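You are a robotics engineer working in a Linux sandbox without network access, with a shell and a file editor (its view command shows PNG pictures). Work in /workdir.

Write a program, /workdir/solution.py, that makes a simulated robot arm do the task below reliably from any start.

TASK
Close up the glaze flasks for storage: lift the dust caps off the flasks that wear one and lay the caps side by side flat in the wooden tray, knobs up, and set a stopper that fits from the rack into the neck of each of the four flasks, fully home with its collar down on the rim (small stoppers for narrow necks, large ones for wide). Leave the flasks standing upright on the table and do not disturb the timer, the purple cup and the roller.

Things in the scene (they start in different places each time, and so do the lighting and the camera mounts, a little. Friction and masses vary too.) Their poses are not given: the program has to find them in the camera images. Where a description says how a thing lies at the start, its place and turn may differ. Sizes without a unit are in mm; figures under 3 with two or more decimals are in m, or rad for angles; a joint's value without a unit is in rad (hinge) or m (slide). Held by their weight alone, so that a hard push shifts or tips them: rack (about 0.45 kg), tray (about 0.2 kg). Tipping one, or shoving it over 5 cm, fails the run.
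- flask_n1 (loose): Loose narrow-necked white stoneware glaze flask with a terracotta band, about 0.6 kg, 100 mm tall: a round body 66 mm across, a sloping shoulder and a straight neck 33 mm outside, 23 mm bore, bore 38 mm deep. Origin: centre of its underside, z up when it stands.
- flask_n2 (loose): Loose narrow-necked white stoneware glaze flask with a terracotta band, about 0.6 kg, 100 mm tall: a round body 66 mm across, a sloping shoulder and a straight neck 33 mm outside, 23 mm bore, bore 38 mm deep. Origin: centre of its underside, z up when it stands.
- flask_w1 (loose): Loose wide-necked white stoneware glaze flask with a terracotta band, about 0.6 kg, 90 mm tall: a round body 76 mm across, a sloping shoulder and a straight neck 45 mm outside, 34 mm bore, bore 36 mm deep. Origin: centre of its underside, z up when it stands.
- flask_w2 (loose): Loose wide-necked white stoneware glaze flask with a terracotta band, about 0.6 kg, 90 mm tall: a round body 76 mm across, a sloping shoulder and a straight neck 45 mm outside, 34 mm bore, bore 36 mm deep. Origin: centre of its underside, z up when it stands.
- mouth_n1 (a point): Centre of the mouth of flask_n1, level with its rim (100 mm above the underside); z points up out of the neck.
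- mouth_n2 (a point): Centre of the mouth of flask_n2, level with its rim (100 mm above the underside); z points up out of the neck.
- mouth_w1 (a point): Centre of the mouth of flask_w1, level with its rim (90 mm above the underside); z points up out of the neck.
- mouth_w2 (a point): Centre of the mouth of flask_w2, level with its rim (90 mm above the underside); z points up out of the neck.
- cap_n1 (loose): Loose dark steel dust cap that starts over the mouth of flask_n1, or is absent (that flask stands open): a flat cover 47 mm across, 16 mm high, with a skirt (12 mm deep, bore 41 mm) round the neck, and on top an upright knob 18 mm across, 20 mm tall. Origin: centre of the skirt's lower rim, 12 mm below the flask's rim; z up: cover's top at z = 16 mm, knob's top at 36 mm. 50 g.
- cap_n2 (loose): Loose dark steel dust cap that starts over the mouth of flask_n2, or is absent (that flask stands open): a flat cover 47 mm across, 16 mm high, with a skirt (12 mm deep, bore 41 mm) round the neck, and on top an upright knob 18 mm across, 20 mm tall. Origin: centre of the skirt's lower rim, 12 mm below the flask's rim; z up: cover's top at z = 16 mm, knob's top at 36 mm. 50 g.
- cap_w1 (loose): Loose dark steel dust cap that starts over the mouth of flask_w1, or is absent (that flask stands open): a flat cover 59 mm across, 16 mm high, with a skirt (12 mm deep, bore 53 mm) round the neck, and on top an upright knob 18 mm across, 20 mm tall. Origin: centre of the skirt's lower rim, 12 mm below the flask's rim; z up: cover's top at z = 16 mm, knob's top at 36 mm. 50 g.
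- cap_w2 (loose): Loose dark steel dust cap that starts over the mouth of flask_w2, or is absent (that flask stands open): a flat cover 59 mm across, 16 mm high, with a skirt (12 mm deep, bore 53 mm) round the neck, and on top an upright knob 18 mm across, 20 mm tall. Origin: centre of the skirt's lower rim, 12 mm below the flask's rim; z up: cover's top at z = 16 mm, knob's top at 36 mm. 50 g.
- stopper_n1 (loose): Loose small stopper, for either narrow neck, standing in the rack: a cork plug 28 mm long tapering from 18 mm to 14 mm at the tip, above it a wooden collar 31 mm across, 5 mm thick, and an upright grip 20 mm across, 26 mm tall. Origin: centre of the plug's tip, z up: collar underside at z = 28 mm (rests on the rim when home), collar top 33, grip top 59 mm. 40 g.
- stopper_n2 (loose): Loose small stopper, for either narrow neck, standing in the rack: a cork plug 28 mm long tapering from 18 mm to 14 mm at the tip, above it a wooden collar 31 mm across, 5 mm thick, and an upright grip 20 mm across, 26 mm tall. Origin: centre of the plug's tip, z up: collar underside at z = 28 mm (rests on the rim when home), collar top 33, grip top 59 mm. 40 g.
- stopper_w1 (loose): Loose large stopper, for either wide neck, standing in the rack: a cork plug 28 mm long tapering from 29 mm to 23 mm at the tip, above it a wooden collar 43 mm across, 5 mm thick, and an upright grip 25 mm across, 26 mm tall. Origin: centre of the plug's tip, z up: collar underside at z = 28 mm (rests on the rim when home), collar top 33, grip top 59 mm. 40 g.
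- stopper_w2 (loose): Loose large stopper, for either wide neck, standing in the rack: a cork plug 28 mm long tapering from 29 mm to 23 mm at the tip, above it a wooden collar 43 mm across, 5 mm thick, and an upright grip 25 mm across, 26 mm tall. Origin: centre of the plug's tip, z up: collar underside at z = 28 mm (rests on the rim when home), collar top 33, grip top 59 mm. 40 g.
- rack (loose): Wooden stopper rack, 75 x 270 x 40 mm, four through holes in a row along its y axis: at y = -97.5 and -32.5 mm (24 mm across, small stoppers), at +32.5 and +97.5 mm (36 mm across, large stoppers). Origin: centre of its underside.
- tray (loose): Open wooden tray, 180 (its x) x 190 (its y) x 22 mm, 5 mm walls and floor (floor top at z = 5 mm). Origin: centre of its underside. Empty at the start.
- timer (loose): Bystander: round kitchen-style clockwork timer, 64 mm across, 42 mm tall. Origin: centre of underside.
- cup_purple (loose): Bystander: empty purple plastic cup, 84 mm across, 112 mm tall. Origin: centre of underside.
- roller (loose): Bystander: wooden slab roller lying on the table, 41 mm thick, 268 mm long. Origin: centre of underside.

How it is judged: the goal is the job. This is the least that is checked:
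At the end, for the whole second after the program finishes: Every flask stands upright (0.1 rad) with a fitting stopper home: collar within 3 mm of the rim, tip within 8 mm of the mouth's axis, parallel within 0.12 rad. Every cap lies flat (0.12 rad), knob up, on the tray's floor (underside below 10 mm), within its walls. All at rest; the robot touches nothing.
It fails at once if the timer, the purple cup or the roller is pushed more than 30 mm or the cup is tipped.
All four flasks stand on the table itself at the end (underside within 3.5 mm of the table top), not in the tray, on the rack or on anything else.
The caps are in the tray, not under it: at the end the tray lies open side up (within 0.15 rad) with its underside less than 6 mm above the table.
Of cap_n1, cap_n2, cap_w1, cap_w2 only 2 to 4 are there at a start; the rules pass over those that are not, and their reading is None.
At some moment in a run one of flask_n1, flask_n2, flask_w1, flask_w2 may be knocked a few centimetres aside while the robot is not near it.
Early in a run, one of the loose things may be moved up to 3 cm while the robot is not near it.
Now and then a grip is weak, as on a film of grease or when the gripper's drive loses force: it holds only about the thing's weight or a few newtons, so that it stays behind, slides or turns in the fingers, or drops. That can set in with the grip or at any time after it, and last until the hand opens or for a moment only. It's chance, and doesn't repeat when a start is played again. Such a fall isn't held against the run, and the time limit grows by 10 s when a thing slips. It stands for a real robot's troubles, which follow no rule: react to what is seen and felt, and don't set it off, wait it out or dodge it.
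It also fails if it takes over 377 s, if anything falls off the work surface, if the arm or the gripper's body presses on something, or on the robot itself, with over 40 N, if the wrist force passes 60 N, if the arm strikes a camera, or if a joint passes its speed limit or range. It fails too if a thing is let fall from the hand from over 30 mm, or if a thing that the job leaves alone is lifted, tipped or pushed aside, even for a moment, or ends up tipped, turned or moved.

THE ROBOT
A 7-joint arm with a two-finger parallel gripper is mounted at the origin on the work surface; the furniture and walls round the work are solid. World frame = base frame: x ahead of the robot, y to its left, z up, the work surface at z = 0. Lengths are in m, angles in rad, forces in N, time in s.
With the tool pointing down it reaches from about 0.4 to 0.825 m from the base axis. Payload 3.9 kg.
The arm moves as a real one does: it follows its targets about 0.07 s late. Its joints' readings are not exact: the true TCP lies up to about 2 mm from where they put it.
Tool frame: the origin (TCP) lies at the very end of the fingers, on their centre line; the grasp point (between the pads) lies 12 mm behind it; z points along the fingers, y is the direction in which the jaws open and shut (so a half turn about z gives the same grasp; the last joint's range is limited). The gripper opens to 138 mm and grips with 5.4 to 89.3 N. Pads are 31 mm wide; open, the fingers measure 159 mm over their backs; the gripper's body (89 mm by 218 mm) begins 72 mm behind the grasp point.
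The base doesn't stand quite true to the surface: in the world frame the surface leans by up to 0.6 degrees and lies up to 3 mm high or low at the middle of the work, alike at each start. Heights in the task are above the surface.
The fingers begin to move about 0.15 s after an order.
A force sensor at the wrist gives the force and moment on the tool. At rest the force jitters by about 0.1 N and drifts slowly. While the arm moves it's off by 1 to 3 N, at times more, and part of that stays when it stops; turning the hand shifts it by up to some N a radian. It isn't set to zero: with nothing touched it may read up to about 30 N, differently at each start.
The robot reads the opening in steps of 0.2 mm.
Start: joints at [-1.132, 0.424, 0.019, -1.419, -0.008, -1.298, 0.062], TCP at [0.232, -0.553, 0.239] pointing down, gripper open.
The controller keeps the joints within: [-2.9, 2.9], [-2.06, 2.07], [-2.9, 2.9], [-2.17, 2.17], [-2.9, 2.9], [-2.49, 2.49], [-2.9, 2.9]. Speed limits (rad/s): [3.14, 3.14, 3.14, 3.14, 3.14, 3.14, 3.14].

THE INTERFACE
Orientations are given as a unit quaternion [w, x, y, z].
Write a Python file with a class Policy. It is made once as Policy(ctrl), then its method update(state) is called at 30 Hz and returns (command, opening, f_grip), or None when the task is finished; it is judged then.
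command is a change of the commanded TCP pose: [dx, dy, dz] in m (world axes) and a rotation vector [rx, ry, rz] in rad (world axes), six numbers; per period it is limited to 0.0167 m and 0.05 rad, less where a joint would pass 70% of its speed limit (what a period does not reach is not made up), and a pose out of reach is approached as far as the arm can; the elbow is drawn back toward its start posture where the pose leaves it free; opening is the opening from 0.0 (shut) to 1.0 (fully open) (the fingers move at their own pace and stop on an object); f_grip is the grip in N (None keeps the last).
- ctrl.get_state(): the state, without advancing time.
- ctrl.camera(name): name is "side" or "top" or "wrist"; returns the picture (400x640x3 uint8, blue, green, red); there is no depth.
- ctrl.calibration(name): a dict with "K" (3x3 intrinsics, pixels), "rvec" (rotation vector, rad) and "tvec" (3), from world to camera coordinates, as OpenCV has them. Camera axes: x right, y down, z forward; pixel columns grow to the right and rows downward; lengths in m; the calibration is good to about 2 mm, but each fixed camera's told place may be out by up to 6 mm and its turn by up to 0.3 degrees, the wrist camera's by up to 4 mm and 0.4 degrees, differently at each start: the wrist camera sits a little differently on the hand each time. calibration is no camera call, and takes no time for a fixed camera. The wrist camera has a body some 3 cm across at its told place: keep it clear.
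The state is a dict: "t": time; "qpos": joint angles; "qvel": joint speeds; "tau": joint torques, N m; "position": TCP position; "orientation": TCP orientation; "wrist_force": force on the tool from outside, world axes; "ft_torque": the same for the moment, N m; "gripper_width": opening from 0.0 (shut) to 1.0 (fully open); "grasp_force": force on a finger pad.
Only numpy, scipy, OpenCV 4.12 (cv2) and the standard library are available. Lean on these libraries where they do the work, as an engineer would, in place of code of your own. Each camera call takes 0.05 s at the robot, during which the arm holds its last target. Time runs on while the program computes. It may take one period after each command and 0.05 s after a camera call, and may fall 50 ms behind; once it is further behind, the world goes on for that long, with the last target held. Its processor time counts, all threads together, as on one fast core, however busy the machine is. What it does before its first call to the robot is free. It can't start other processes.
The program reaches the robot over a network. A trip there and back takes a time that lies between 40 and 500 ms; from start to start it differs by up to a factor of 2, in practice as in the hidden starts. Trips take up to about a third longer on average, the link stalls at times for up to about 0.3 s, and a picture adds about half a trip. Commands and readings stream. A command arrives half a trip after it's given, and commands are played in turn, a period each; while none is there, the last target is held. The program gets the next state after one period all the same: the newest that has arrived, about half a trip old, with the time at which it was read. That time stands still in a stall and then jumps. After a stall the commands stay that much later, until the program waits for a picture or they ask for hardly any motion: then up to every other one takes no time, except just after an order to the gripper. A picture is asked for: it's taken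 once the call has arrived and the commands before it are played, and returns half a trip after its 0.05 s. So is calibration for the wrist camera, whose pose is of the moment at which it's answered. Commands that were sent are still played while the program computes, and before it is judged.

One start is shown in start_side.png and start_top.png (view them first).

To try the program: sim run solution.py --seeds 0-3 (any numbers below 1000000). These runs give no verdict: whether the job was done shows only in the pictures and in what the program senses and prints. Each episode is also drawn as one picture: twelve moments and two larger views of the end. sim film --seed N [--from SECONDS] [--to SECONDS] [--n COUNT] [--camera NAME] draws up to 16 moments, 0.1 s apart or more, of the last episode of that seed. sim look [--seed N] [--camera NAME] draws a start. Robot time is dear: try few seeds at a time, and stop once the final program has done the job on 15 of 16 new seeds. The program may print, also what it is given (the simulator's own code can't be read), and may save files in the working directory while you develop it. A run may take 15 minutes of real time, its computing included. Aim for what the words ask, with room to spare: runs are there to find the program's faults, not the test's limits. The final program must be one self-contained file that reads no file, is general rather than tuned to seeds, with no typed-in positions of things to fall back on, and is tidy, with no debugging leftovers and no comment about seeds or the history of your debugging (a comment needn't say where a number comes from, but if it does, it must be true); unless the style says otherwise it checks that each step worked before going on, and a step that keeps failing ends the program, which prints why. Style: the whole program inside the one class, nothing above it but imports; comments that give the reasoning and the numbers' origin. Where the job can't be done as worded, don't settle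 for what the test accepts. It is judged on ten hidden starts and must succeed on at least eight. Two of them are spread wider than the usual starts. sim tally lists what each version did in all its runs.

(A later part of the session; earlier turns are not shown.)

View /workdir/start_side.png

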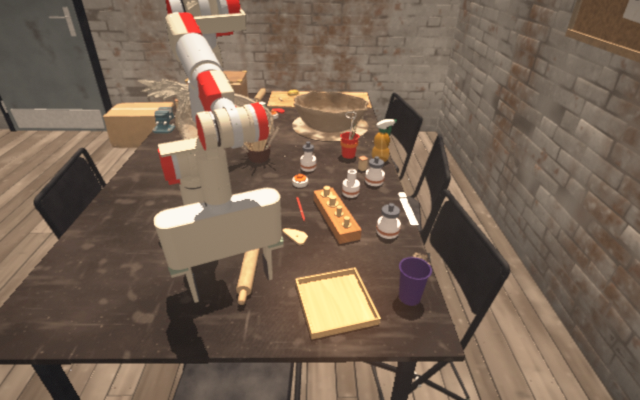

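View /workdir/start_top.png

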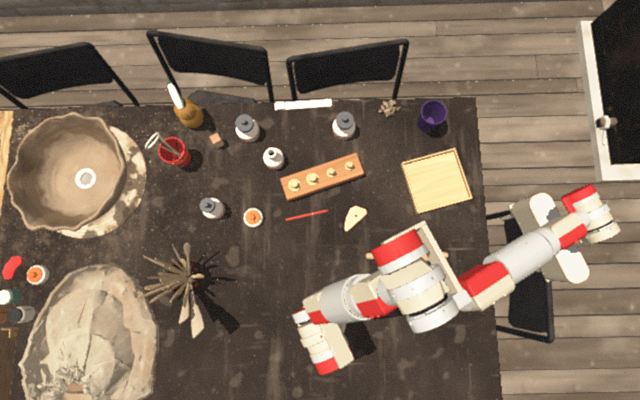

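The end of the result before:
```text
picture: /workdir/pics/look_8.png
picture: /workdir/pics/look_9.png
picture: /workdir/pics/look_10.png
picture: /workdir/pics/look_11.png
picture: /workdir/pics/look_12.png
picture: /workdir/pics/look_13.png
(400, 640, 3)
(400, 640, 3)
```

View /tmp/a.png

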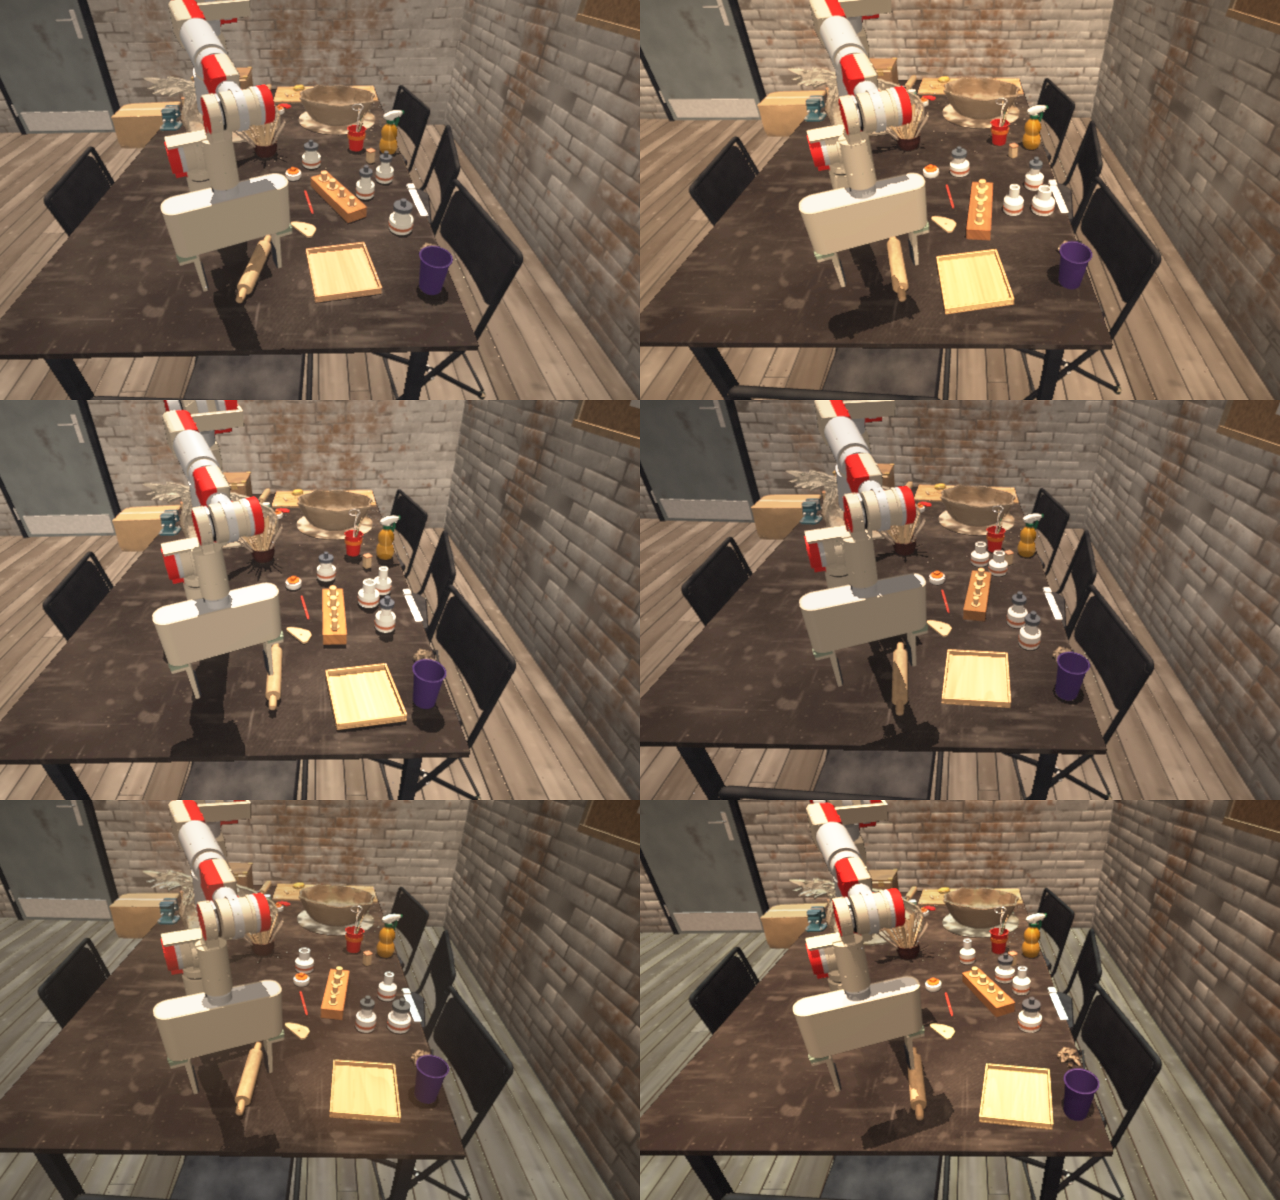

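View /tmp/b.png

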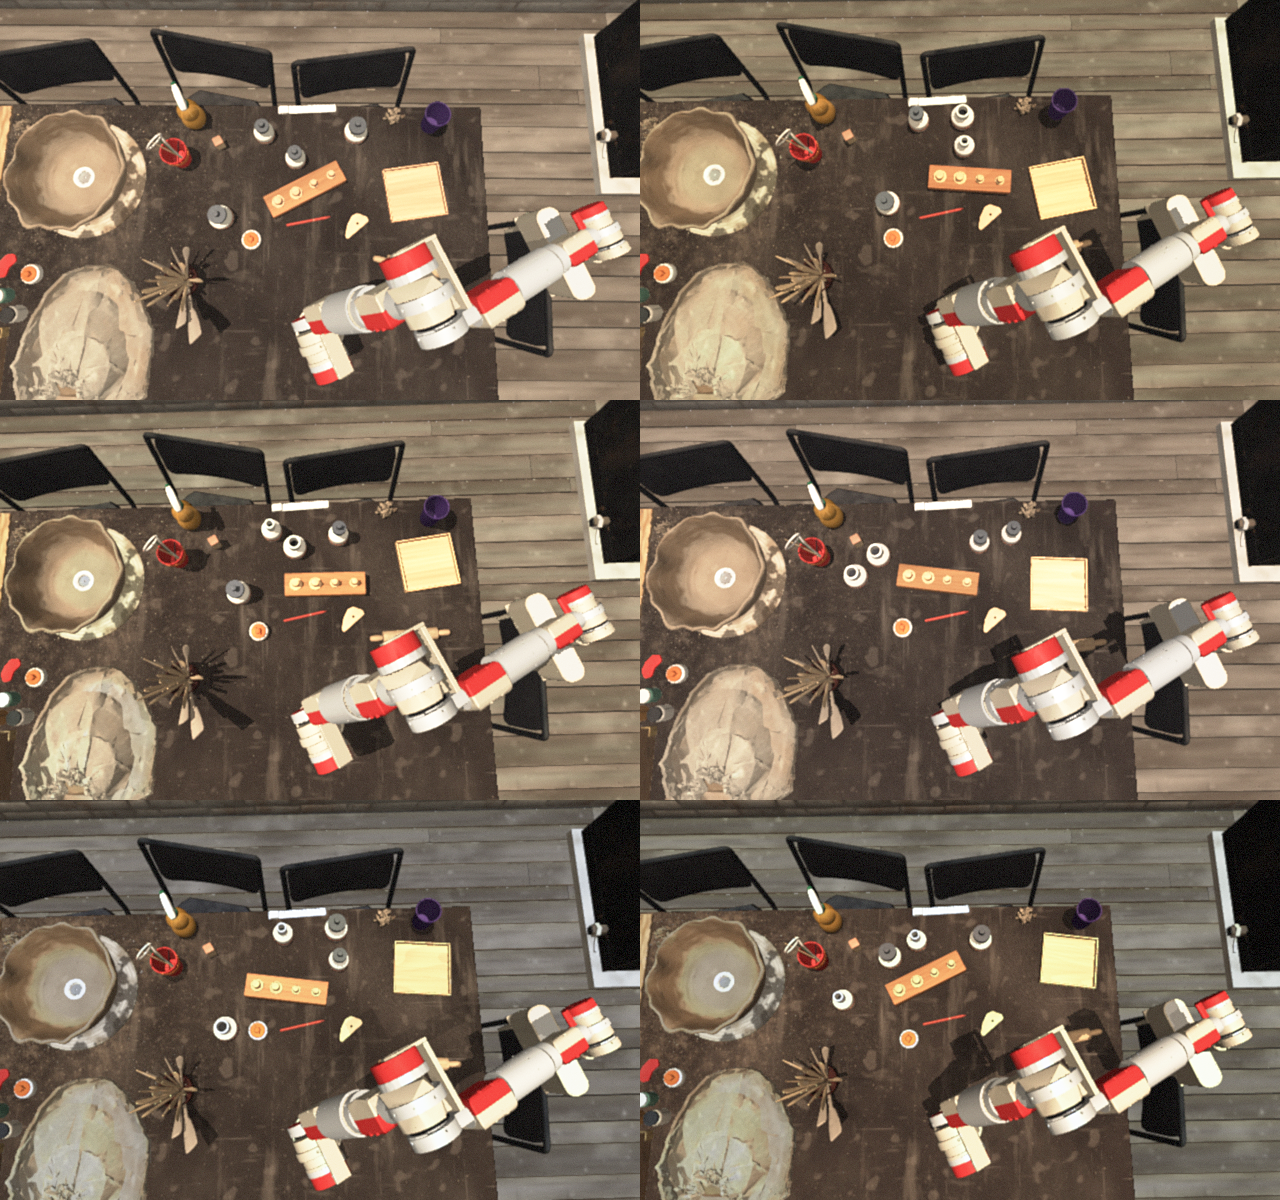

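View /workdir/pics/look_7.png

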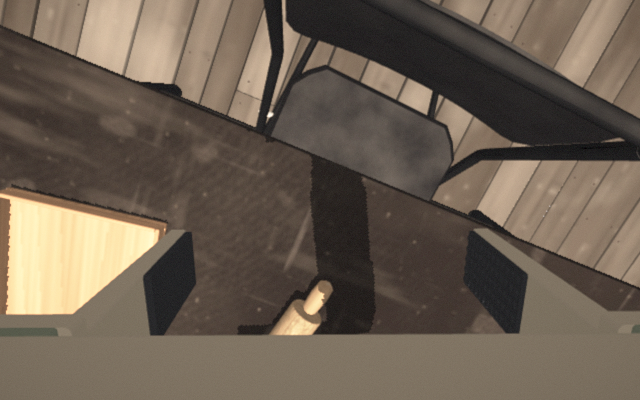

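```bash
mkdir -p /workdir/dev; cd /workdir; cat > dev/p0.py <<'E'
import numpy as np, cv2
from scipy.spatial.transform import Rotation as R
class Policy:
    def __init__(s,ctrl):
        s.c=ctrl
        np.set_printoptions(precision=4,suppress=True,linewidth=150)
        st=ctrl.get_state(); print(st)
        q=st['orientation']; Rt=R.from_quat(np.r_[q[1:],q[0]]).as_matrix(); print(Rt)
        for n in ('side','top','wrist'):
            c=ctrl.calibration(n); Rc=cv2.Rodrigues(np.array(c['rvec']))[0]; p=-Rc.T@np.ravel(c['tvec'])
            print(n,c,p,Rc.T)
        print(Rt.T@(p-st['position']),Rt.T@Rc.T)
    def update(s,st): return None
E
sim run dev/p0.py --seeds 0
```

```text
seed 0: ran (1.53 s)
  peaks (forces smoothed over 0.04 s; joint_speed as a share of its limit): {'wrist_N': 0.22, 'joint_speed': 0.0}
  printed:
    {'t': 0.0, 'qpos': array([-1.1371,  0.4244,  0.0261, -1.428 , -0.0034, -1.2945,  0.06  ]), 'qvel': array([ 0.0009, -0.0017,  0.0003, -0.    ,  0.0019,  0.0008,  0.0007]), 'tau': array([ -0.4313, -42.3796,  -0.8752,  12.1618,  -0.843 ,  -0.2432,   0.0147]), 'position': array([ 0.233 , -0.5503,  0.2347]), 'orientation': array([-0.0045,  0.833 , -0.5532, -0.0003]), 'wrist_force': array([  5.0881,   9.8538, -16.5099]), 'ft_torque': array([ 0.3077, -0.0144,  0.0837]), 'grasp_force': 0.0, 'gripper_width': 0.999236807675534}
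    [[ 0.388  -0.9217  0.0044]
     [-0.9217 -0.3879  0.0079]
     [-0.0055 -0.0071 -1.    ]]
    side {'K': array([[385.6512,   0.    , 319.8958],
           [  0.    , 385.6512, 190.1849],
           [  0.    ,   0.    ,   1.    ]]), 'rvec': array([ 2.142 , -0.0252, -0.0192]), 'tvec': array([-0.3892,  0.0738,  1.3673])} [ 0.3963 -1.1143  0.7922] [[ 0.9997 -0.0256 -0.0039]
     [-0.0105 -0.5407  0.8412]
     [-0.0237 -0.8409 -0.5407]]
    top {'K': array([[414.7913,   0.    , 317.5896],
           [  0.    , 414.7913, 199.634 ],
           [  0.    ,   0.    ,   1.    ]]), 'rvec': array([ 2.1408, -2.1343,  0.1819]), 'tvec': array([0.0081, 0.4191, 1.3296])} [0.195  0.0156 1.3804] [[ 0.0026 -0.9864  0.1642]
     [-1.     -0.0034 -0.0045]
     [ 0.005  -0.1642 -0.9864]]
    wrist {'K': array([[375.1875,   0.    , 313.7479],
           [  0.    , 375.1875, 197.1779],
           [  0.    ,   0.    ,   1.    ]]), 'rvec': array([-0.6102,  3.0101,  0.3985]), 'tvec': array([0.0108, 0.5434, 0.5728])} [ 0.2687 -0.6172  0.4128] [[-0.9214 -0.3771 -0.0939]
     [-0.3885  0.8893  0.2412]
     [-0.0075  0.2587 -0.9659]]
    [ 0.0745 -0.0082 -0.1784] [[ 0.0007 -0.9674 -0.2534]
     [ 1.      0.0007 -0.0001]
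     [ 0.0003 -0.2534  0.9674]]
1 run
```

```bash
cd /workdir; mkdir -p data; cat > dev/p1.py <<'E'
import numpy as np, cv2, pickle, time
from scipy.spatial.transform import Rotation as R
class Policy:
    def __init__(s,ctrl):
        s.c=ctrl
        np.set_printoptions(precision=4,suppress=True,linewidth=150)
        s.st=ctrl.get_state(); s.p=s.st['position'].copy(); s.R=s.rot(s.st); s.o=1.; s.g=s.run(); s.rec=[]; s.log=[]
    def rot(s,st):
        q=st['orientation']; return R.from_quat(np.r_[q[1:],q[0]])
    def down(s,yaw): return R.from_euler('z',yaw)*R.from_euler('x',np.pi)
    def move(s,p,Rg,v=.25):
        p=np.array(p); d=p-s.p; w=(Rg*s.R.inv()).as_rotvec()
        n=int(30*max(1.5*np.linalg.norm(d)/v,1.5*np.linalg.norm(w)/1.0,.4))
        u=np.linspace(0,1,n+1); u=np.diff(u*u*(3-2*u))
        for k in u: yield np.r_[d*k,w*k]
        s.p=p; s.R=Rg
        for k in range(12): yield np.zeros(6)
    def snap(s,names=('wrist',)):
        for n in names:
            t0=s.c.get_state()['t']
            im=s.c.camera(n); t1=s.c.get_state()['t']; c=s.c.calibration(n); st=s.c.get_state()
            s.rec.append((n,im,c,st))
            print(n,t0,t1,st['t'],st['position']-s.p,(s.rot(st)*s.R.inv()).as_rotvec(),st['qpos'],st['wrist_force'])
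    def run(s):
        s.snap(('top','side','wrist'))
        Y=-np.pi/2
        for p,y,o in [((.5,-.35,.3),Y,1),((.55,-.1,.3),Y,1),((.55,.1,.3),Y,1),((.55,.25,.3),Y,.4),((.55,.1,.2),Y,.4),((.65,0,.17),Y,.4),((.65,0,.17),0,.4),((.5,0,.17),0,.15),((.5,0,.17),-Y,0),((.55,-.1,.3),-Y,1)]:
            s.o=o
            yield from s.move(p,s.down(y)); s.snap()
        s.snap(('top','side'))
        pickle.dump((s.rec,s.log),open('data/p1_%d.pkl'%int(time.time()*10%1e7),'wb'))
    def update(s,st):
        s.st=st
        c=next(s.g,None)
        if c is None: return None
        s.log.append((st,c,s.o))
        return c,s.o,20.
E
sim run dev/p1.py --seeds 1; ls data pics
```

```text
seed 1: ran (29.42 s)
  peaks (forces smoothed over 0.04 s; joint_speed as a share of its limit): {'wrist_N': 3.8, 'joint_speed': 0.32}
  printed:
    top 0.0 0.3 0.3 [0.     0.     0.0001] [-0.0001 -0.      0.    ] [-1.1371  0.4243  0.0261 -1.428  -0.0034 -1.2944  0.06  ] [ 1.3178 -9.2171 -4.2484]
    side 0.3 0.6667 0.6667 [-0.0001  0.      0.0001] [-0.      0.     -0.0001] [-1.1372  0.4243  0.0261 -1.428  -0.0035 -1.2945  0.06  ] [ 1.2727 -9.1743 -4.3596]
    wrist 0.6667 1.05 1.3583 [-0.      0.      0.0001] [-0. -0. -0.] [-1.1371  0.4243  0.0261 -1.428  -0.0034 -1.2945  0.06  ] [ 1.4103 -9.1362 -4.1991]
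    wrist 3.7917 4.2167 4.4833 [-0.0016 -0.0041  0.0037] [-0.0054  0.0071 -0.0033] [-0.5996  0.4174  0.0632 -1.2653 -0.0341 -1.4629  1.036 ] [ 0.8172 -9.4461 -4.2225]
    wrist 6.3833 6.85 7.1667 [-0.0021 -0.0049  0.004 ] [-0.0061  0.0073 -0.0048] [-0.1939  0.3069  0.0936 -1.4239 -0.0354 -1.4188  1.4764] [ 0.8219 -9.267  -4.2941]
    wrist 8.7583 9.25 9.5333 [-0.0009 -0.0041  0.0038] [-0.0058  0.0071 -0.0033] [ 0.1438  0.3035  0.1245 -1.4286 -0.0414 -1.4202  1.8432] [ 0.6884 -9.2915 -4.2536]
    wrist 10.775 11.2083 11.525 [-0.0008 -0.004   0.0038] [-0.0059  0.0071 -0.0031] [ 0.3802  0.3915  0.147  -1.3019 -0.0579 -1.4613  2.097 ] [ 0.9294 -9.6404 -4.3815]
    wrist 12.9667 13.475 13.7167 [-0.001  -0.0034  0.0038] [-0.0049  0.0068 -0.0023] [ 0.2185  0.3707  0.0226 -1.5911 -0.0122 -1.1876  1.8173] [ 0.7331 -9.3874 -4.5463]
    wrist 14.9417 15.4417 15.7333 [-0.001  -0.0012  0.0036] [-0.0049  0.007   0.0017] [ 0.0329  0.5627  0.0296 -1.3637 -0.0215 -1.2227  1.6345] [ 0.8917 -9.1886 -4.1521]
    wrist 18.4917 18.9917 19.25 [-0.0015 -0.0002  0.0035] [-0.0065 -0.005   0.0032] [-0.0902  0.5311  0.2272 -1.4165 -0.13   -1.2039  0.1497] [ 2.4136 -7.7039 -3.9389]
    wrist 20.5833 21.0667 21.3333 [-0.0017 -0.0033  0.0036] [-0.0072 -0.0049 -0.002 ] [-0.0094  0.2731  0.0917 -1.8128 -0.0371 -1.0527  0.0992] [ 2.048  -7.3702 -4.1964]
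    wrist 24.0417 24.5167 24.8417 [-0.0027 -0.0032  0.0028] [ 0.0054 -0.0043 -0.0013] [-0.0602  0.2662  0.1442 -1.823  -0.0378 -1.0506 -1.4719] [-0.0288 -6.2374 -4.1665]
    wrist 26.25 26.725 27.0667 [-0.0019 -0.0042  0.0037] [ 0.0064 -0.0054 -0.0041] [-0.1869  0.3028  0.0735 -1.4294 -0.0151 -1.4056 -1.6811] [ 0.0283 -6.2253 -4.1742]
    top 27.0667 27.5417 27.5417 [-0.0015 -0.0044  0.0037] [ 0.0062 -0.0068 -0.0043] [-0.1871  0.3028  0.0734 -1.4293 -0.0152 -1.4042 -1.6811] [ 0.1943 -6.3451 -4.2877]
    side 27.5417 27.9833 27.9833 [-0.0014 -0.0044  0.0037] [ 0.0062 -0.007  -0.0043] [-0.1871  0.3028  0.0734 -1.4293 -0.0152 -1.404  -1.6811] [ 0.0733 -6.3294 -4.2163]
seed 1 drawn, picture: /workdir/pics/film_2_1.png
1 run
data:
p1_2145720.pkl

pics:
film_2_1.png
look_1.png
look_10.png
look_11.png
look_12.png
look_13.png
look_2.png
look_3.png
look_4.png
look_5.png
look_6.png
look_7.png
look_8.png
look_9.png
```

```bash
cd /workdir; python3 -c "
import cv2,numpy as np,pickle,glob
rec,log=pickle.load(open(glob.glob('data/p1*')[0],'rb'))
I=[r[1] for r in rec[3:]]
cv2.imwrite('/tmp/a.png',np.vstack([np.hstack(I[i:i+2]) for i in (0,2,4)]))
cv2.imwrite('/tmp/b.png',np.vstack([np.hstack(I[i:i+2]) for i in (6,8,10)]))
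"
```

View /tmp/a.png

View /tmp/b.png

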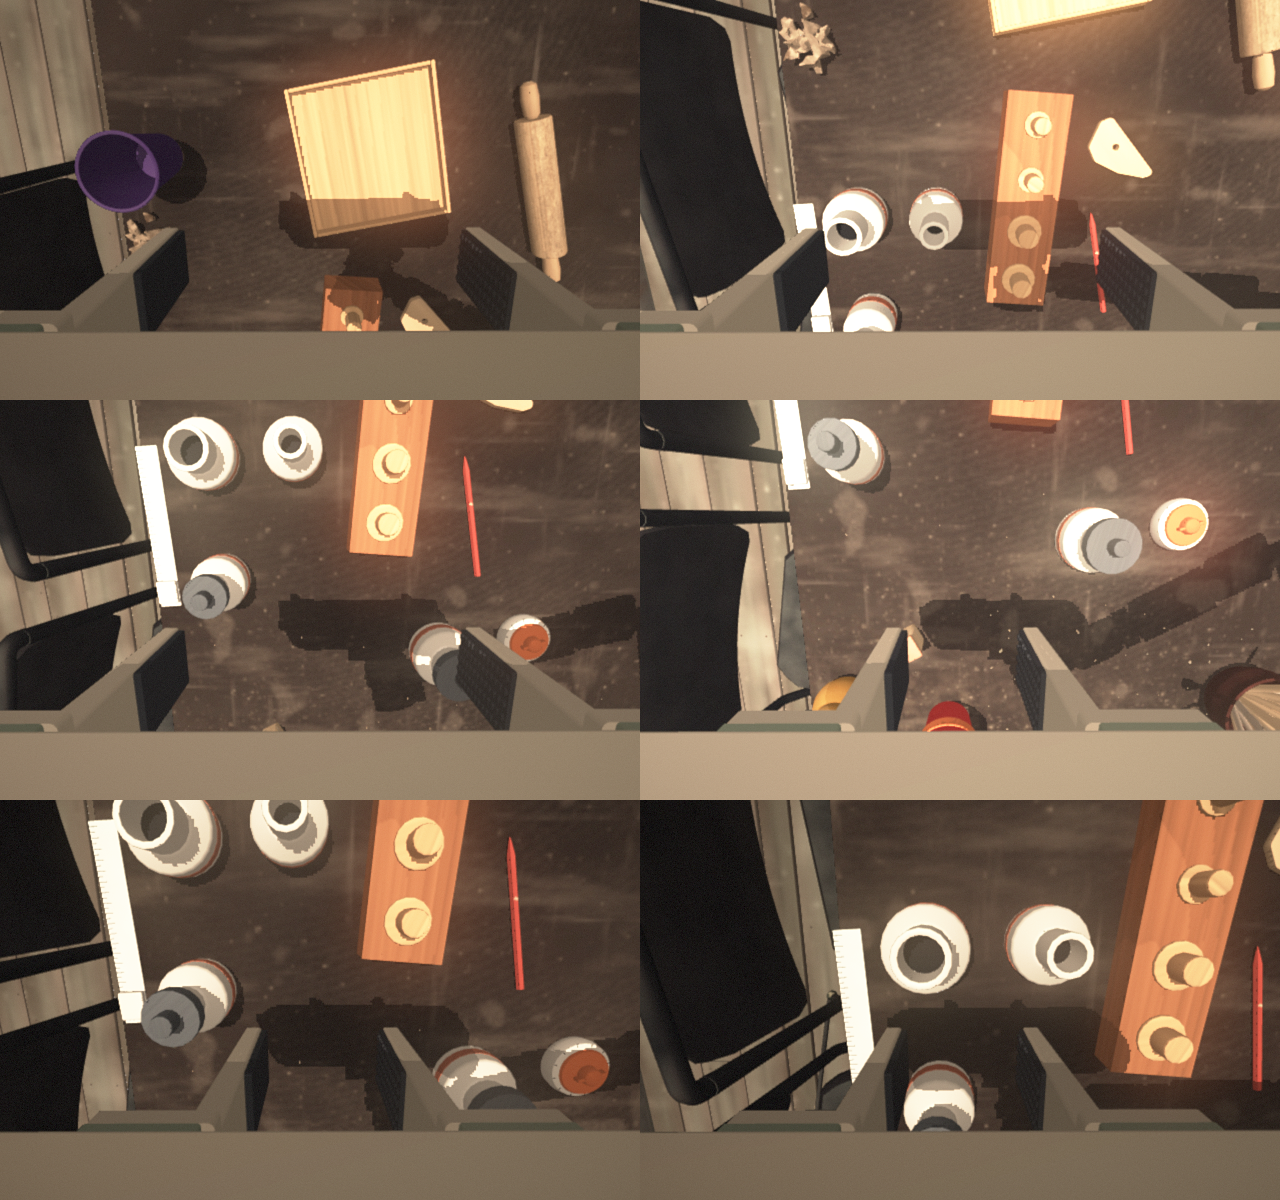

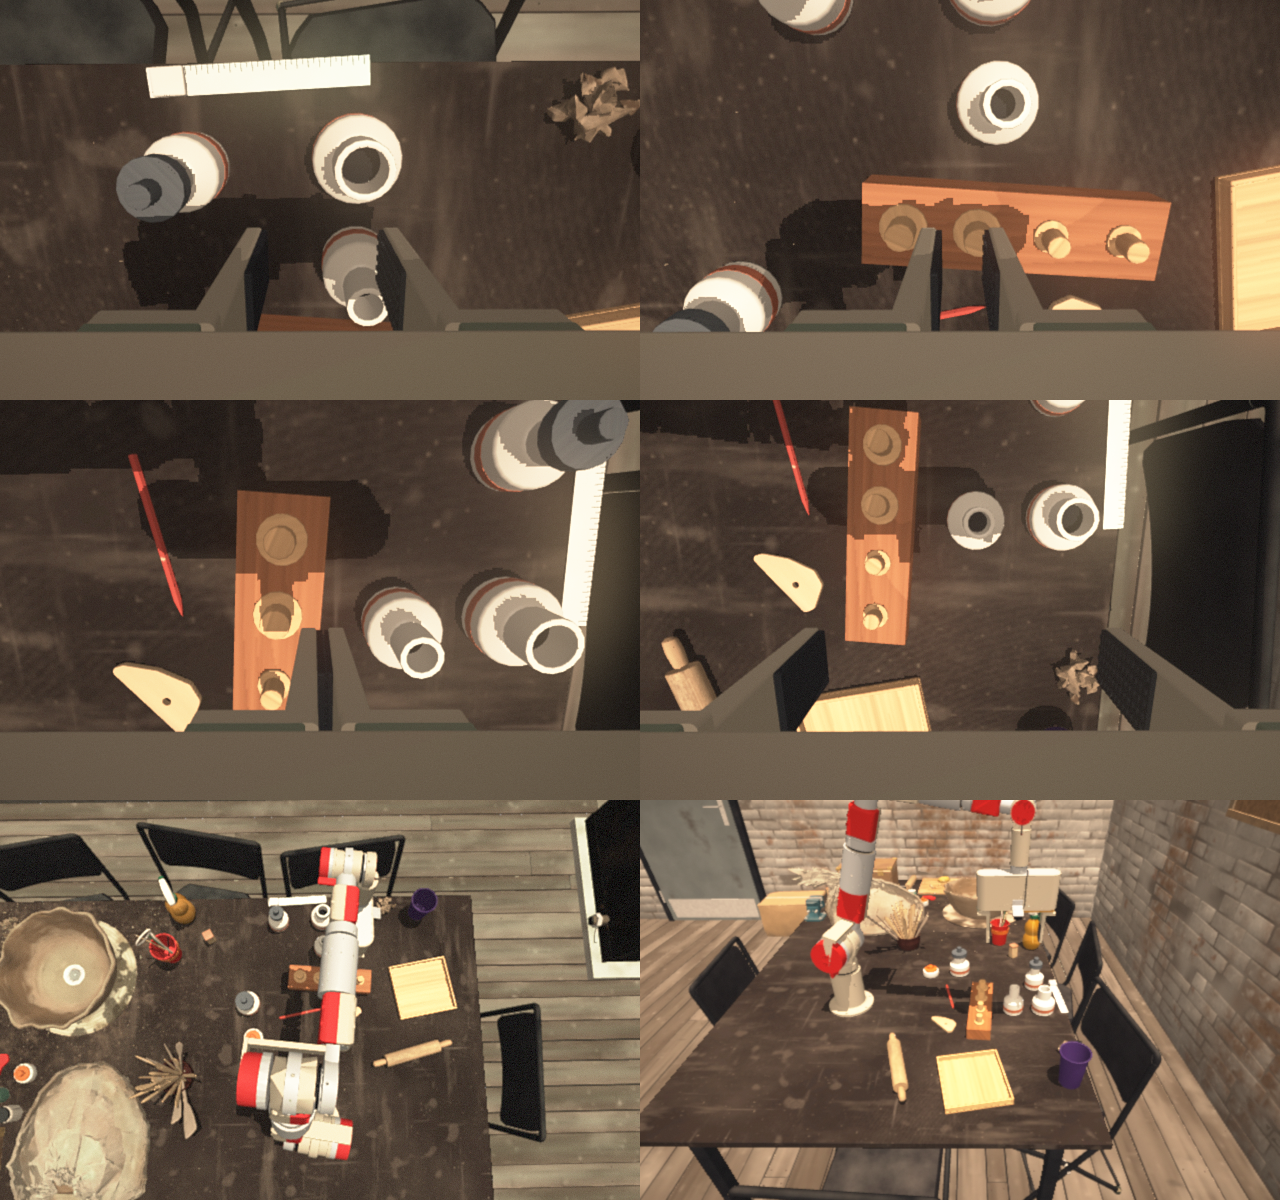

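```bash
cd /workdir; python3 -c "
import cv2,numpy as np,pickle,glob
from scipy.spatial.transform import Rotation as R
np.set_printoptions(precision=4,suppress=True,linewidth=150)
rec,log=pickle.load(open(glob.glob('data/p1*')[0],'rb'))
I=[r[1] for r in rec[3:]]
z=lambda im,x,y:cv2.resize(im[y:y+200,x:x+300],None,fx=2.5,fy=2.5,interpolation=cv2.INTER_CUBIC)
cv2.imwrite('/tmp/a.png',np.vstack([np.hstack([z(I[8],340,0),z(I[8],220,110)]),np.hstack([z(I[5],340,60),z(I[6],110,60)])]))
for n,im,c,st in rec:
  if n=='wrist':
    q=st['orientation']; Rt=R.from_quat(np.r_[q[1:],q[0]]).as_matrix();Rc=cv2.Rodrigues(np.array(c['rvec']))[0]; p=-Rc.T@np.ravel(c['tvec'])
    print(Rt.T@(p-st['position'])*1000,R.from_matrix(Rt.T@Rc.T).as_rotvec(),st['gripper_width']*138)
p=log[0][0]['position'].copy()
for i,(st,c,o) in enumerate(log[:150]):
  if i%2==0: print(i,round(st['t'],3),p,st['position'],st['wrist_force'])
  p=p+c[:3]
"
```

View /tmp/a.png

```text
[  74.5536   -8.2359 -178.3972] [-0.2009 -0.2013  1.5607] 137.89467945922368
[  74.5473   -8.2516 -178.3794] [-0.2009 -0.2013  1.5606] 137.89467945922368
[  74.5592   -8.2519 -178.4013] [-0.2009 -0.2014  1.5607] 137.89467945922368
[  74.5626   -8.2387 -178.4032] [-0.2009 -0.2014  1.5607] 137.89467945922368
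[  74.6172   -8.2697 -178.3823] [-0.2009 -0.2013  1.5608] 55.15787178368948
[  74.5503   -8.2393 -178.3975] [-0.2009 -0.2014  1.5606] 55.15787178368948
[  74.5307   -8.2465 -178.3878] [-0.2009 -0.2014  1.5606] 55.15787178368948
[  74.5714   -8.2512 -178.4117] [-0.2009 -0.2013  1.5606] 55.15787178368948
[  74.5594   -8.2306 -178.414 ] [-0.2009 -0.2013  1.5607] 20.743131269079807
[  74.5422   -8.2252 -178.4059] [-0.2009 -0.2013  1.5607] 0.4714348015699956
[  74.563    -8.2591 -178.4153] [-0.2009 -0.2014  1.5606] 137.89467945922368
0 0.0 [ 0.233  -0.5503  0.2347] [ 0.233  -0.5503  0.2347] [ 1.488  -9.3408 -4.2559]
2 1.425 [ 0.2339 -0.5496  0.2349] [ 0.2329 -0.5502  0.2348] [ 1.4687 -9.117  -4.173 ]
4 1.442 [ 0.2363 -0.5478  0.2355] [ 0.2329 -0.5503  0.2348] [ 1.374  -9.1317 -4.1622]
6 1.508 [ 0.2403 -0.5448  0.2365] [ 0.233  -0.5503  0.2348] [ 1.3829 -9.1355 -4.0492]
8 1.625 [ 0.2456 -0.5408  0.2378] [ 0.233  -0.5502  0.2348] [ 1.3215 -9.1452 -4.1474]
10 1.692 [ 0.2522 -0.5359  0.2394] [ 0.233  -0.5503  0.2348] [ 1.3743 -9.1826 -4.1777]
12 1.733 [ 0.2599 -0.5301  0.2413] [ 0.233  -0.5503  0.2348] [ 1.2005 -9.2476 -4.3159]
14 1.8 [ 0.2687 -0.5235  0.2435] [ 0.2339 -0.5497  0.2354] [-0.0635 -9.3013 -4.0463]
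16 1.892 [ 0.2785 -0.5162  0.2458] [ 0.2387 -0.5467  0.2375] [ 0.7185 -9.4818 -3.8138]
18 1.95 [ 0.289  -0.5082  0.2484] [ 0.2429 -0.5442  0.2394] [ 1.545  -9.0575 -4.8384]
20 2.025 [ 0.3003 -0.4998  0.2512] [ 0.2504 -0.5399  0.2424] [ 0.4997 -9.6032 -4.7378]
22 2.092 [ 0.3121 -0.4909  0.2541] [ 0.2588 -0.5351  0.2452] [ 1.5151 -9.3641 -4.6905]
24 2.133 [ 0.3245 -0.4817  0.2571] [ 0.2645 -0.5316  0.2471] [-0.0723 -8.2074 -4.6638]
26 2.2 [ 0.3372 -0.4721  0.2602] [ 0.2737 -0.5251  0.2498] [ 1.7599 -8.5877 -5.2316]
28 2.275 [ 0.3501 -0.4624  0.2634] [ 0.2849 -0.5164  0.2526] [ 2.2269 -9.0728 -3.5812]
30 2.317 [ 0.3632 -0.4526  0.2666] [ 0.2915 -0.5114  0.2543] [ 2.0585 -9.1487 -3.8046]
32 2.383 [ 0.3763 -0.4428  0.2698] [ 0.3023 -0.5031  0.2571] [ 1.3387 -9.1278 -3.5636]
34 2.492 [ 0.3894 -0.433   0.273 ] [ 0.3202 -0.488   0.2611] [ 1.4789 -8.9939 -4.2392]
36 2.55 [ 0.4022 -0.4233  0.2761] [ 0.3303 -0.479   0.2628] [ 0.788  -9.2413 -4.901 ]
38 2.6 [ 0.4148 -0.4139  0.2792] [ 0.3392 -0.4707  0.264 ] [ 0.5471 -8.7256 -3.5553]
40 2.667 [ 0.4269 -0.4049  0.2821] [ 0.3512 -0.4596  0.266 ] [ 0.9371 -8.7734 -3.1316]
42 2.733 [ 0.4384 -0.3962  0.2849] [ 0.3642 -0.4498  0.2692] [  0.8054 -10.0516  -3.2393]
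44 2.817 [ 0.4493 -0.388   0.2876] [ 0.3809 -0.4379  0.2732] [ 0.3619 -9.8399 -3.237 ]
46 2.892 [ 0.4595 -0.3804  0.2901] [ 0.3955 -0.427   0.2776] [ 0.5815 -8.5803 -4.1404]
48 2.958 [ 0.4688 -0.3734  0.2924] [ 0.4079 -0.4175  0.2816] [-0.3116 -9.9519 -4.4098]
50 3.025 [ 0.4771 -0.3672  0.2944] [ 0.4198 -0.4081  0.2861] [  1.1186 -10.0285  -4.6333]
52 3.067 [ 0.4843 -0.3618  0.2962] [ 0.4271 -0.4026  0.289 ] [ 0.1251 -9.4682 -3.9733]
54 3.108 [ 0.4903 -0.3573  0.2976] [ 0.4345 -0.3971  0.2912] [  1.5675 -10.3559  -4.1135]
56 3.158 [ 0.4949 -0.3538  0.2988] [ 0.4431 -0.3905  0.2933] [ 1.7738 -9.9665 -4.2145]
58 3.217 [ 0.4981 -0.3514  0.2995] [ 0.4526 -0.383   0.2957] [ 1.632  -9.1073 -4.9919]
60 3.35 [ 0.4998 -0.3502  0.2999] [ 0.4729 -0.3666  0.3003] [ 0.9122 -8.8311 -4.7442]
62 3.417 [ 0.5  -0.35  0.3 ] [ 0.4804 -0.361   0.3022] [ 2.04   -9.1361 -3.5162]
64 3.492 [ 0.5  -0.35  0.3 ] [ 0.4873 -0.3559  0.304 ] [ 0.9568 -9.7291 -4.9387]
66 3.542 [ 0.5  -0.35  0.3 ] [ 0.4914 -0.3528  0.305 ] [ 0.0713 -8.8548 -4.7789]
68 3.608 [ 0.5  -0.35  0.3 ] [ 0.4958 -0.3505  0.3057] [ 1.5603 -8.9297 -4.817 ]
70 3.692 [ 0.5  -0.35  0.3 ] [ 0.4986 -0.3498  0.3056] [ 0.9227 -9.2591 -4.5732]
72 3.758 [ 0.5  -0.35  0.3 ] [ 0.4991 -0.3505  0.3051] [ 1.199  -9.1886 -4.6575]
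74 4.525 [ 0.5001 -0.3496  0.3   ] [ 0.4985 -0.3538  0.3037] [ 1.2257 -9.395  -4.3331]
76 4.592 [ 0.5006 -0.3468  0.3   ] [ 0.4986 -0.3536  0.3037] [ 0.8612 -9.6266 -4.3035]
78 4.658 [ 0.5017 -0.3414  0.3   ] [ 0.4986 -0.3535  0.3037] [ 0.8896 -9.6536 -4.411 ]
80 4.708 [ 0.5033 -0.3337  0.3   ] [ 0.4987 -0.3534  0.3037] [ 0.8788 -9.7778 -4.3796]
82 4.775 [ 0.5052 -0.324   0.3   ] [ 0.4988 -0.3533  0.3037] [ 0.8572 -9.479  -4.2019]
84 4.858 [ 0.5075 -0.3125  0.3   ] [ 0.499  -0.3529  0.3038] [  0.4882 -10.0255  -4.144 ]
86 4.908 [ 0.5101 -0.2995  0.3   ] [ 0.5    -0.3513  0.3038] [  0.013  -10.4954  -4.3816]
88 4.975 [ 0.513  -0.2852  0.3   ] [ 0.5027 -0.3469  0.3033] [  1.6471 -11.5177  -3.6249]
90 5.033 [ 0.516  -0.2699  0.3   ] [ 0.5036 -0.34    0.3024] [  0.2044 -10.4813  -4.2074]
92 5.108 [ 0.5192 -0.2539  0.3   ] [ 0.5053 -0.3288  0.3024] [ 0.8659 -9.9979 -4.3517]
94 5.183 [ 0.5225 -0.2375  0.3   ] [ 0.5072 -0.3154  0.3029] [  0.9701 -10.0214  -3.5729]
96 5.25 [ 0.5258 -0.2208  0.3   ] [ 0.5092 -0.3025  0.3034] [ 0.4419 -9.397  -5.6387]
98 5.325 [ 0.5291 -0.2043  0.3   ] [ 0.5125 -0.2862  0.3038] [ -0.4174 -10.2601  -3.7861]
100 5.375 [ 0.5324 -0.188   0.3   ] [ 0.5149 -0.2744  0.3039] [ 0.3292 -9.6559 -6.1708]
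102 5.442 [ 0.5355 -0.1723  0.3   ] [ 0.5184 -0.259   0.3041] [ 1.4557 -9.1198 -4.8359]
104 5.517 [ 0.5385 -0.1575  0.3   ] [ 0.5221 -0.2419  0.304 ] [ 0.7203 -9.4195 -3.1871]
106 5.583 [ 0.5412 -0.1439  0.3   ] [ 0.5248 -0.2263  0.3043] [ 1.3757 -9.0317 -4.525 ]
108 5.65 [ 0.5437 -0.1316  0.3   ] [ 0.528  -0.2112  0.3041] [ 1.8621 -9.4597 -5.4247]
110 5.7 [ 0.5458 -0.1209  0.3   ] [ 0.5306 -0.2     0.304 ] [ 0.2586 -9.9611 -5.2508]
112 5.775 [ 0.5476 -0.1121  0.3   ] [ 0.5339 -0.1828  0.3042] [ 0.532  -8.911  -4.6383]
114 5.842 [ 0.5489 -0.1056  0.3   ] [ 0.5369 -0.1673  0.3041] [ 1.0631 -9.3752 -4.1625]
116 5.917 [ 0.5497 -0.1014  0.3   ] [ 0.5403 -0.1503  0.3042] [-0.0573 -8.7801 -5.0036]
118 5.975 [ 0.55 -0.1   0.3 ] [ 0.5429 -0.1374  0.3042] [-0.4728 -9.8459 -4.6592]
120 6.058 [ 0.55 -0.1   0.3 ] [ 0.5461 -0.1212  0.3042] [ 1.5991 -8.9285 -3.2396]
122 6.125 [ 0.55 -0.1   0.3 ] [ 0.5475 -0.1129  0.3042] [ 0.9496 -8.5789 -4.2975]
124 6.175 [ 0.55 -0.1   0.3 ] [ 0.5484 -0.1078  0.304 ] [ 0.7845 -8.8374 -4.0849]
126 6.258 [ 0.55 -0.1   0.3 ] [ 0.5493 -0.1022  0.3039] [ 1.0561 -8.2572 -3.8595]
128 6.325 [ 0.55 -0.1   0.3 ] [ 0.5495 -0.1008  0.3039] [ 0.6486 -9.0476 -4.5342]
130 6.383 [ 0.55 -0.1   0.3 ] [ 0.5496 -0.1006  0.3039] [ 0.6293 -9.4451 -4.3875]
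132 7.225 [ 0.55   -0.0982  0.3   ] [ 0.5479 -0.1046  0.304 ] [ 0.8105 -9.6394 -4.4419]
134 7.308 [ 0.55   -0.0931  0.3   ] [ 0.548 -0.104  0.304] [ 0.6481 -9.5611 -4.1092]
136 7.375 [ 0.55   -0.0852  0.3   ] [ 0.5481 -0.1036  0.304 ] [ 0.6764 -9.4931 -4.1367]
138 7.433 [ 0.55   -0.0748  0.3   ] [ 0.5482 -0.1034  0.304 ] [ 0.8502 -9.4809 -4.069 ]
140 7.5 [ 0.55   -0.0623  0.3   ] [ 0.5482 -0.1031  0.304 ] [ 0.5772 -9.4927 -3.9819]
142 7.567 [ 0.55   -0.0481  0.3   ] [ 0.5484 -0.1028  0.304 ] [  0.8929 -10.8001  -4.3294]
144 7.633 [ 0.55   -0.0328  0.3   ] [ 0.5483 -0.1005  0.3042] [  0.2291 -10.305   -4.1027]
146 7.683 [ 0.55   -0.0166  0.3   ] [ 0.5488 -0.0973  0.3041] [  1.5922 -13.7367  -3.7988]
148 7.75 [0.55 0.   0.3 ] [ 0.5486 -0.0868  0.3033] [ -0.1685 -12.0352  -3.5236]
```

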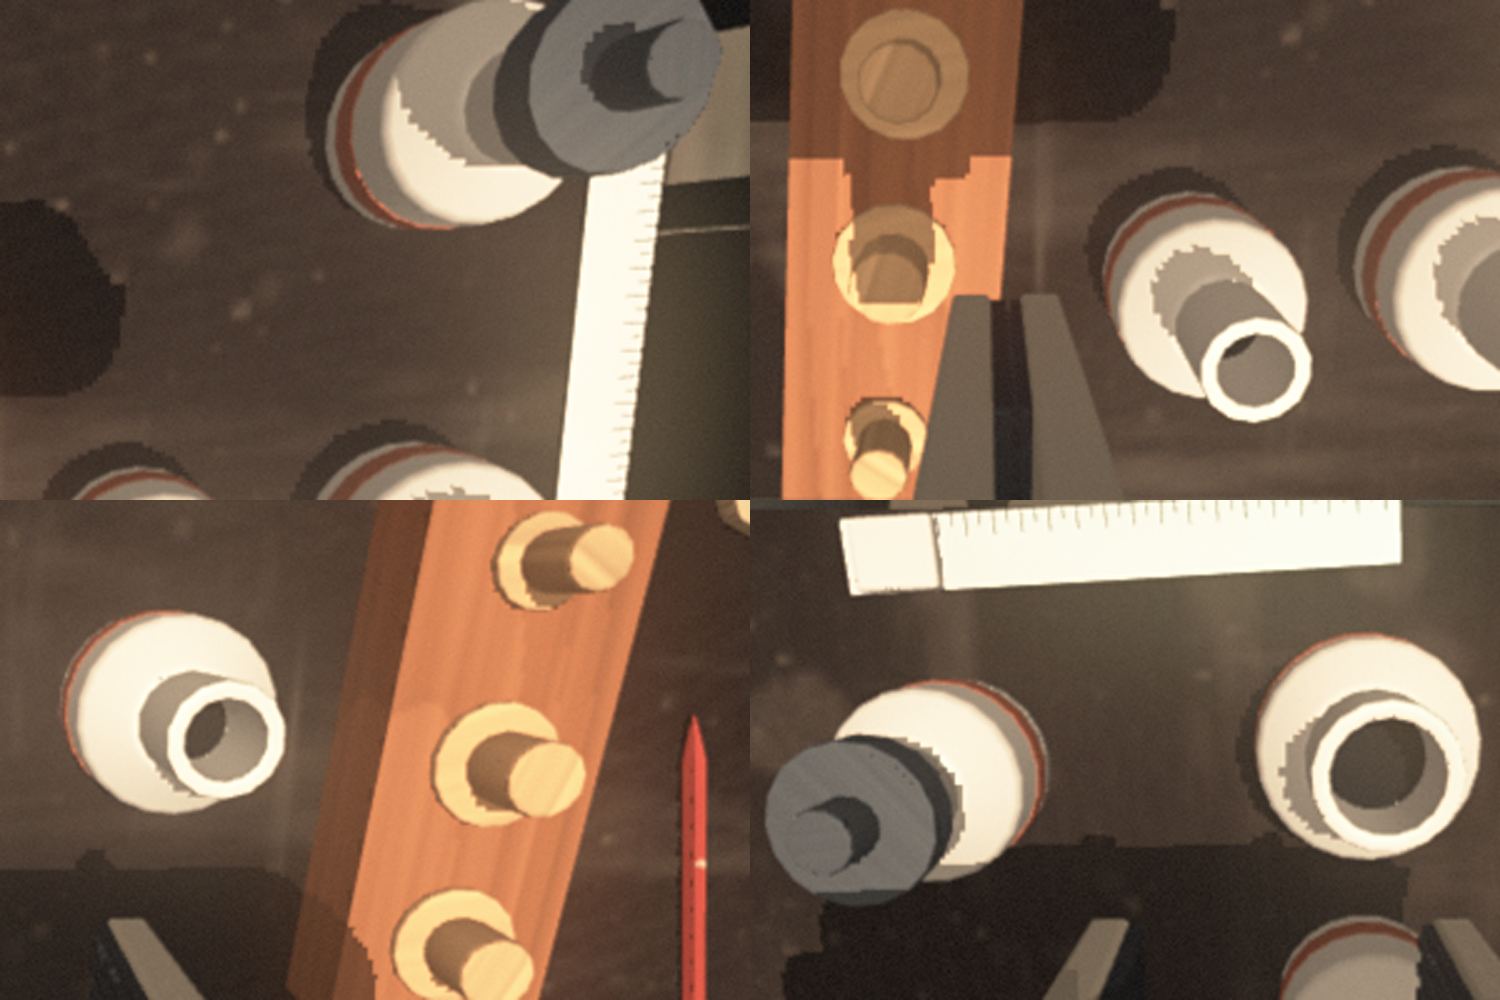

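```bash
cd /workdir; cat > /tmp/f.py <<'E'
import cv2,numpy as np,pickle,glob
from scipy.spatial.transform import Rotation as R
rec,log=pickle.load(open(glob.glob('data/p1*')[0],'rb'))
out=[]
for i,x0 in ((3,0),(3,390),(10,200),(11,200),(7,150),(12,390)):
    n,im,c,st=rec[i]
    q=st['orientation']; Rt=R.from_quat(np.r_[q[1:],q[0]]).as_matrix();Rc=cv2.Rodrigues(np.array(c['rvec']))[0]
    S=3.2
    z=cv2.resize((255*(im[210:350,x0:x0+250]/255.)**.6).astype(np.uint8),None,fx=S,fy=S,interpolation=cv2.INTER_CUBIC)
    w=st['gripper_width']*.069
    for s in (1,-1):
      for x in (-.0155,.0155):
        for y in (w,w+.0105):
          for zz in (0,-.024,-.06):
            P=Rc@(st['position']+Rt@[x,s*y,zz])+np.ravel(c['tvec']); u=(c['K']@P)[:2]/P[2]
            cv2.circle(z,tuple(np.int32((u-[x0,210]+.5)*S)),2,(0,255,0) if x>0 else (0,0,255),-1)
    out.append(z)
print(c['K'])
cv2.imwrite('/tmp/a.png',np.vstack([np.hstack(out[i:i+2]) for i in (0,2,4)]))
E
python3 /tmp/f.py
```

View /tmp/a.png

```text
[[375.18749339   0.         313.74785647]
 [  0.         375.18749339 197.17794784]
 [  0.           0.           1.        ]]
```

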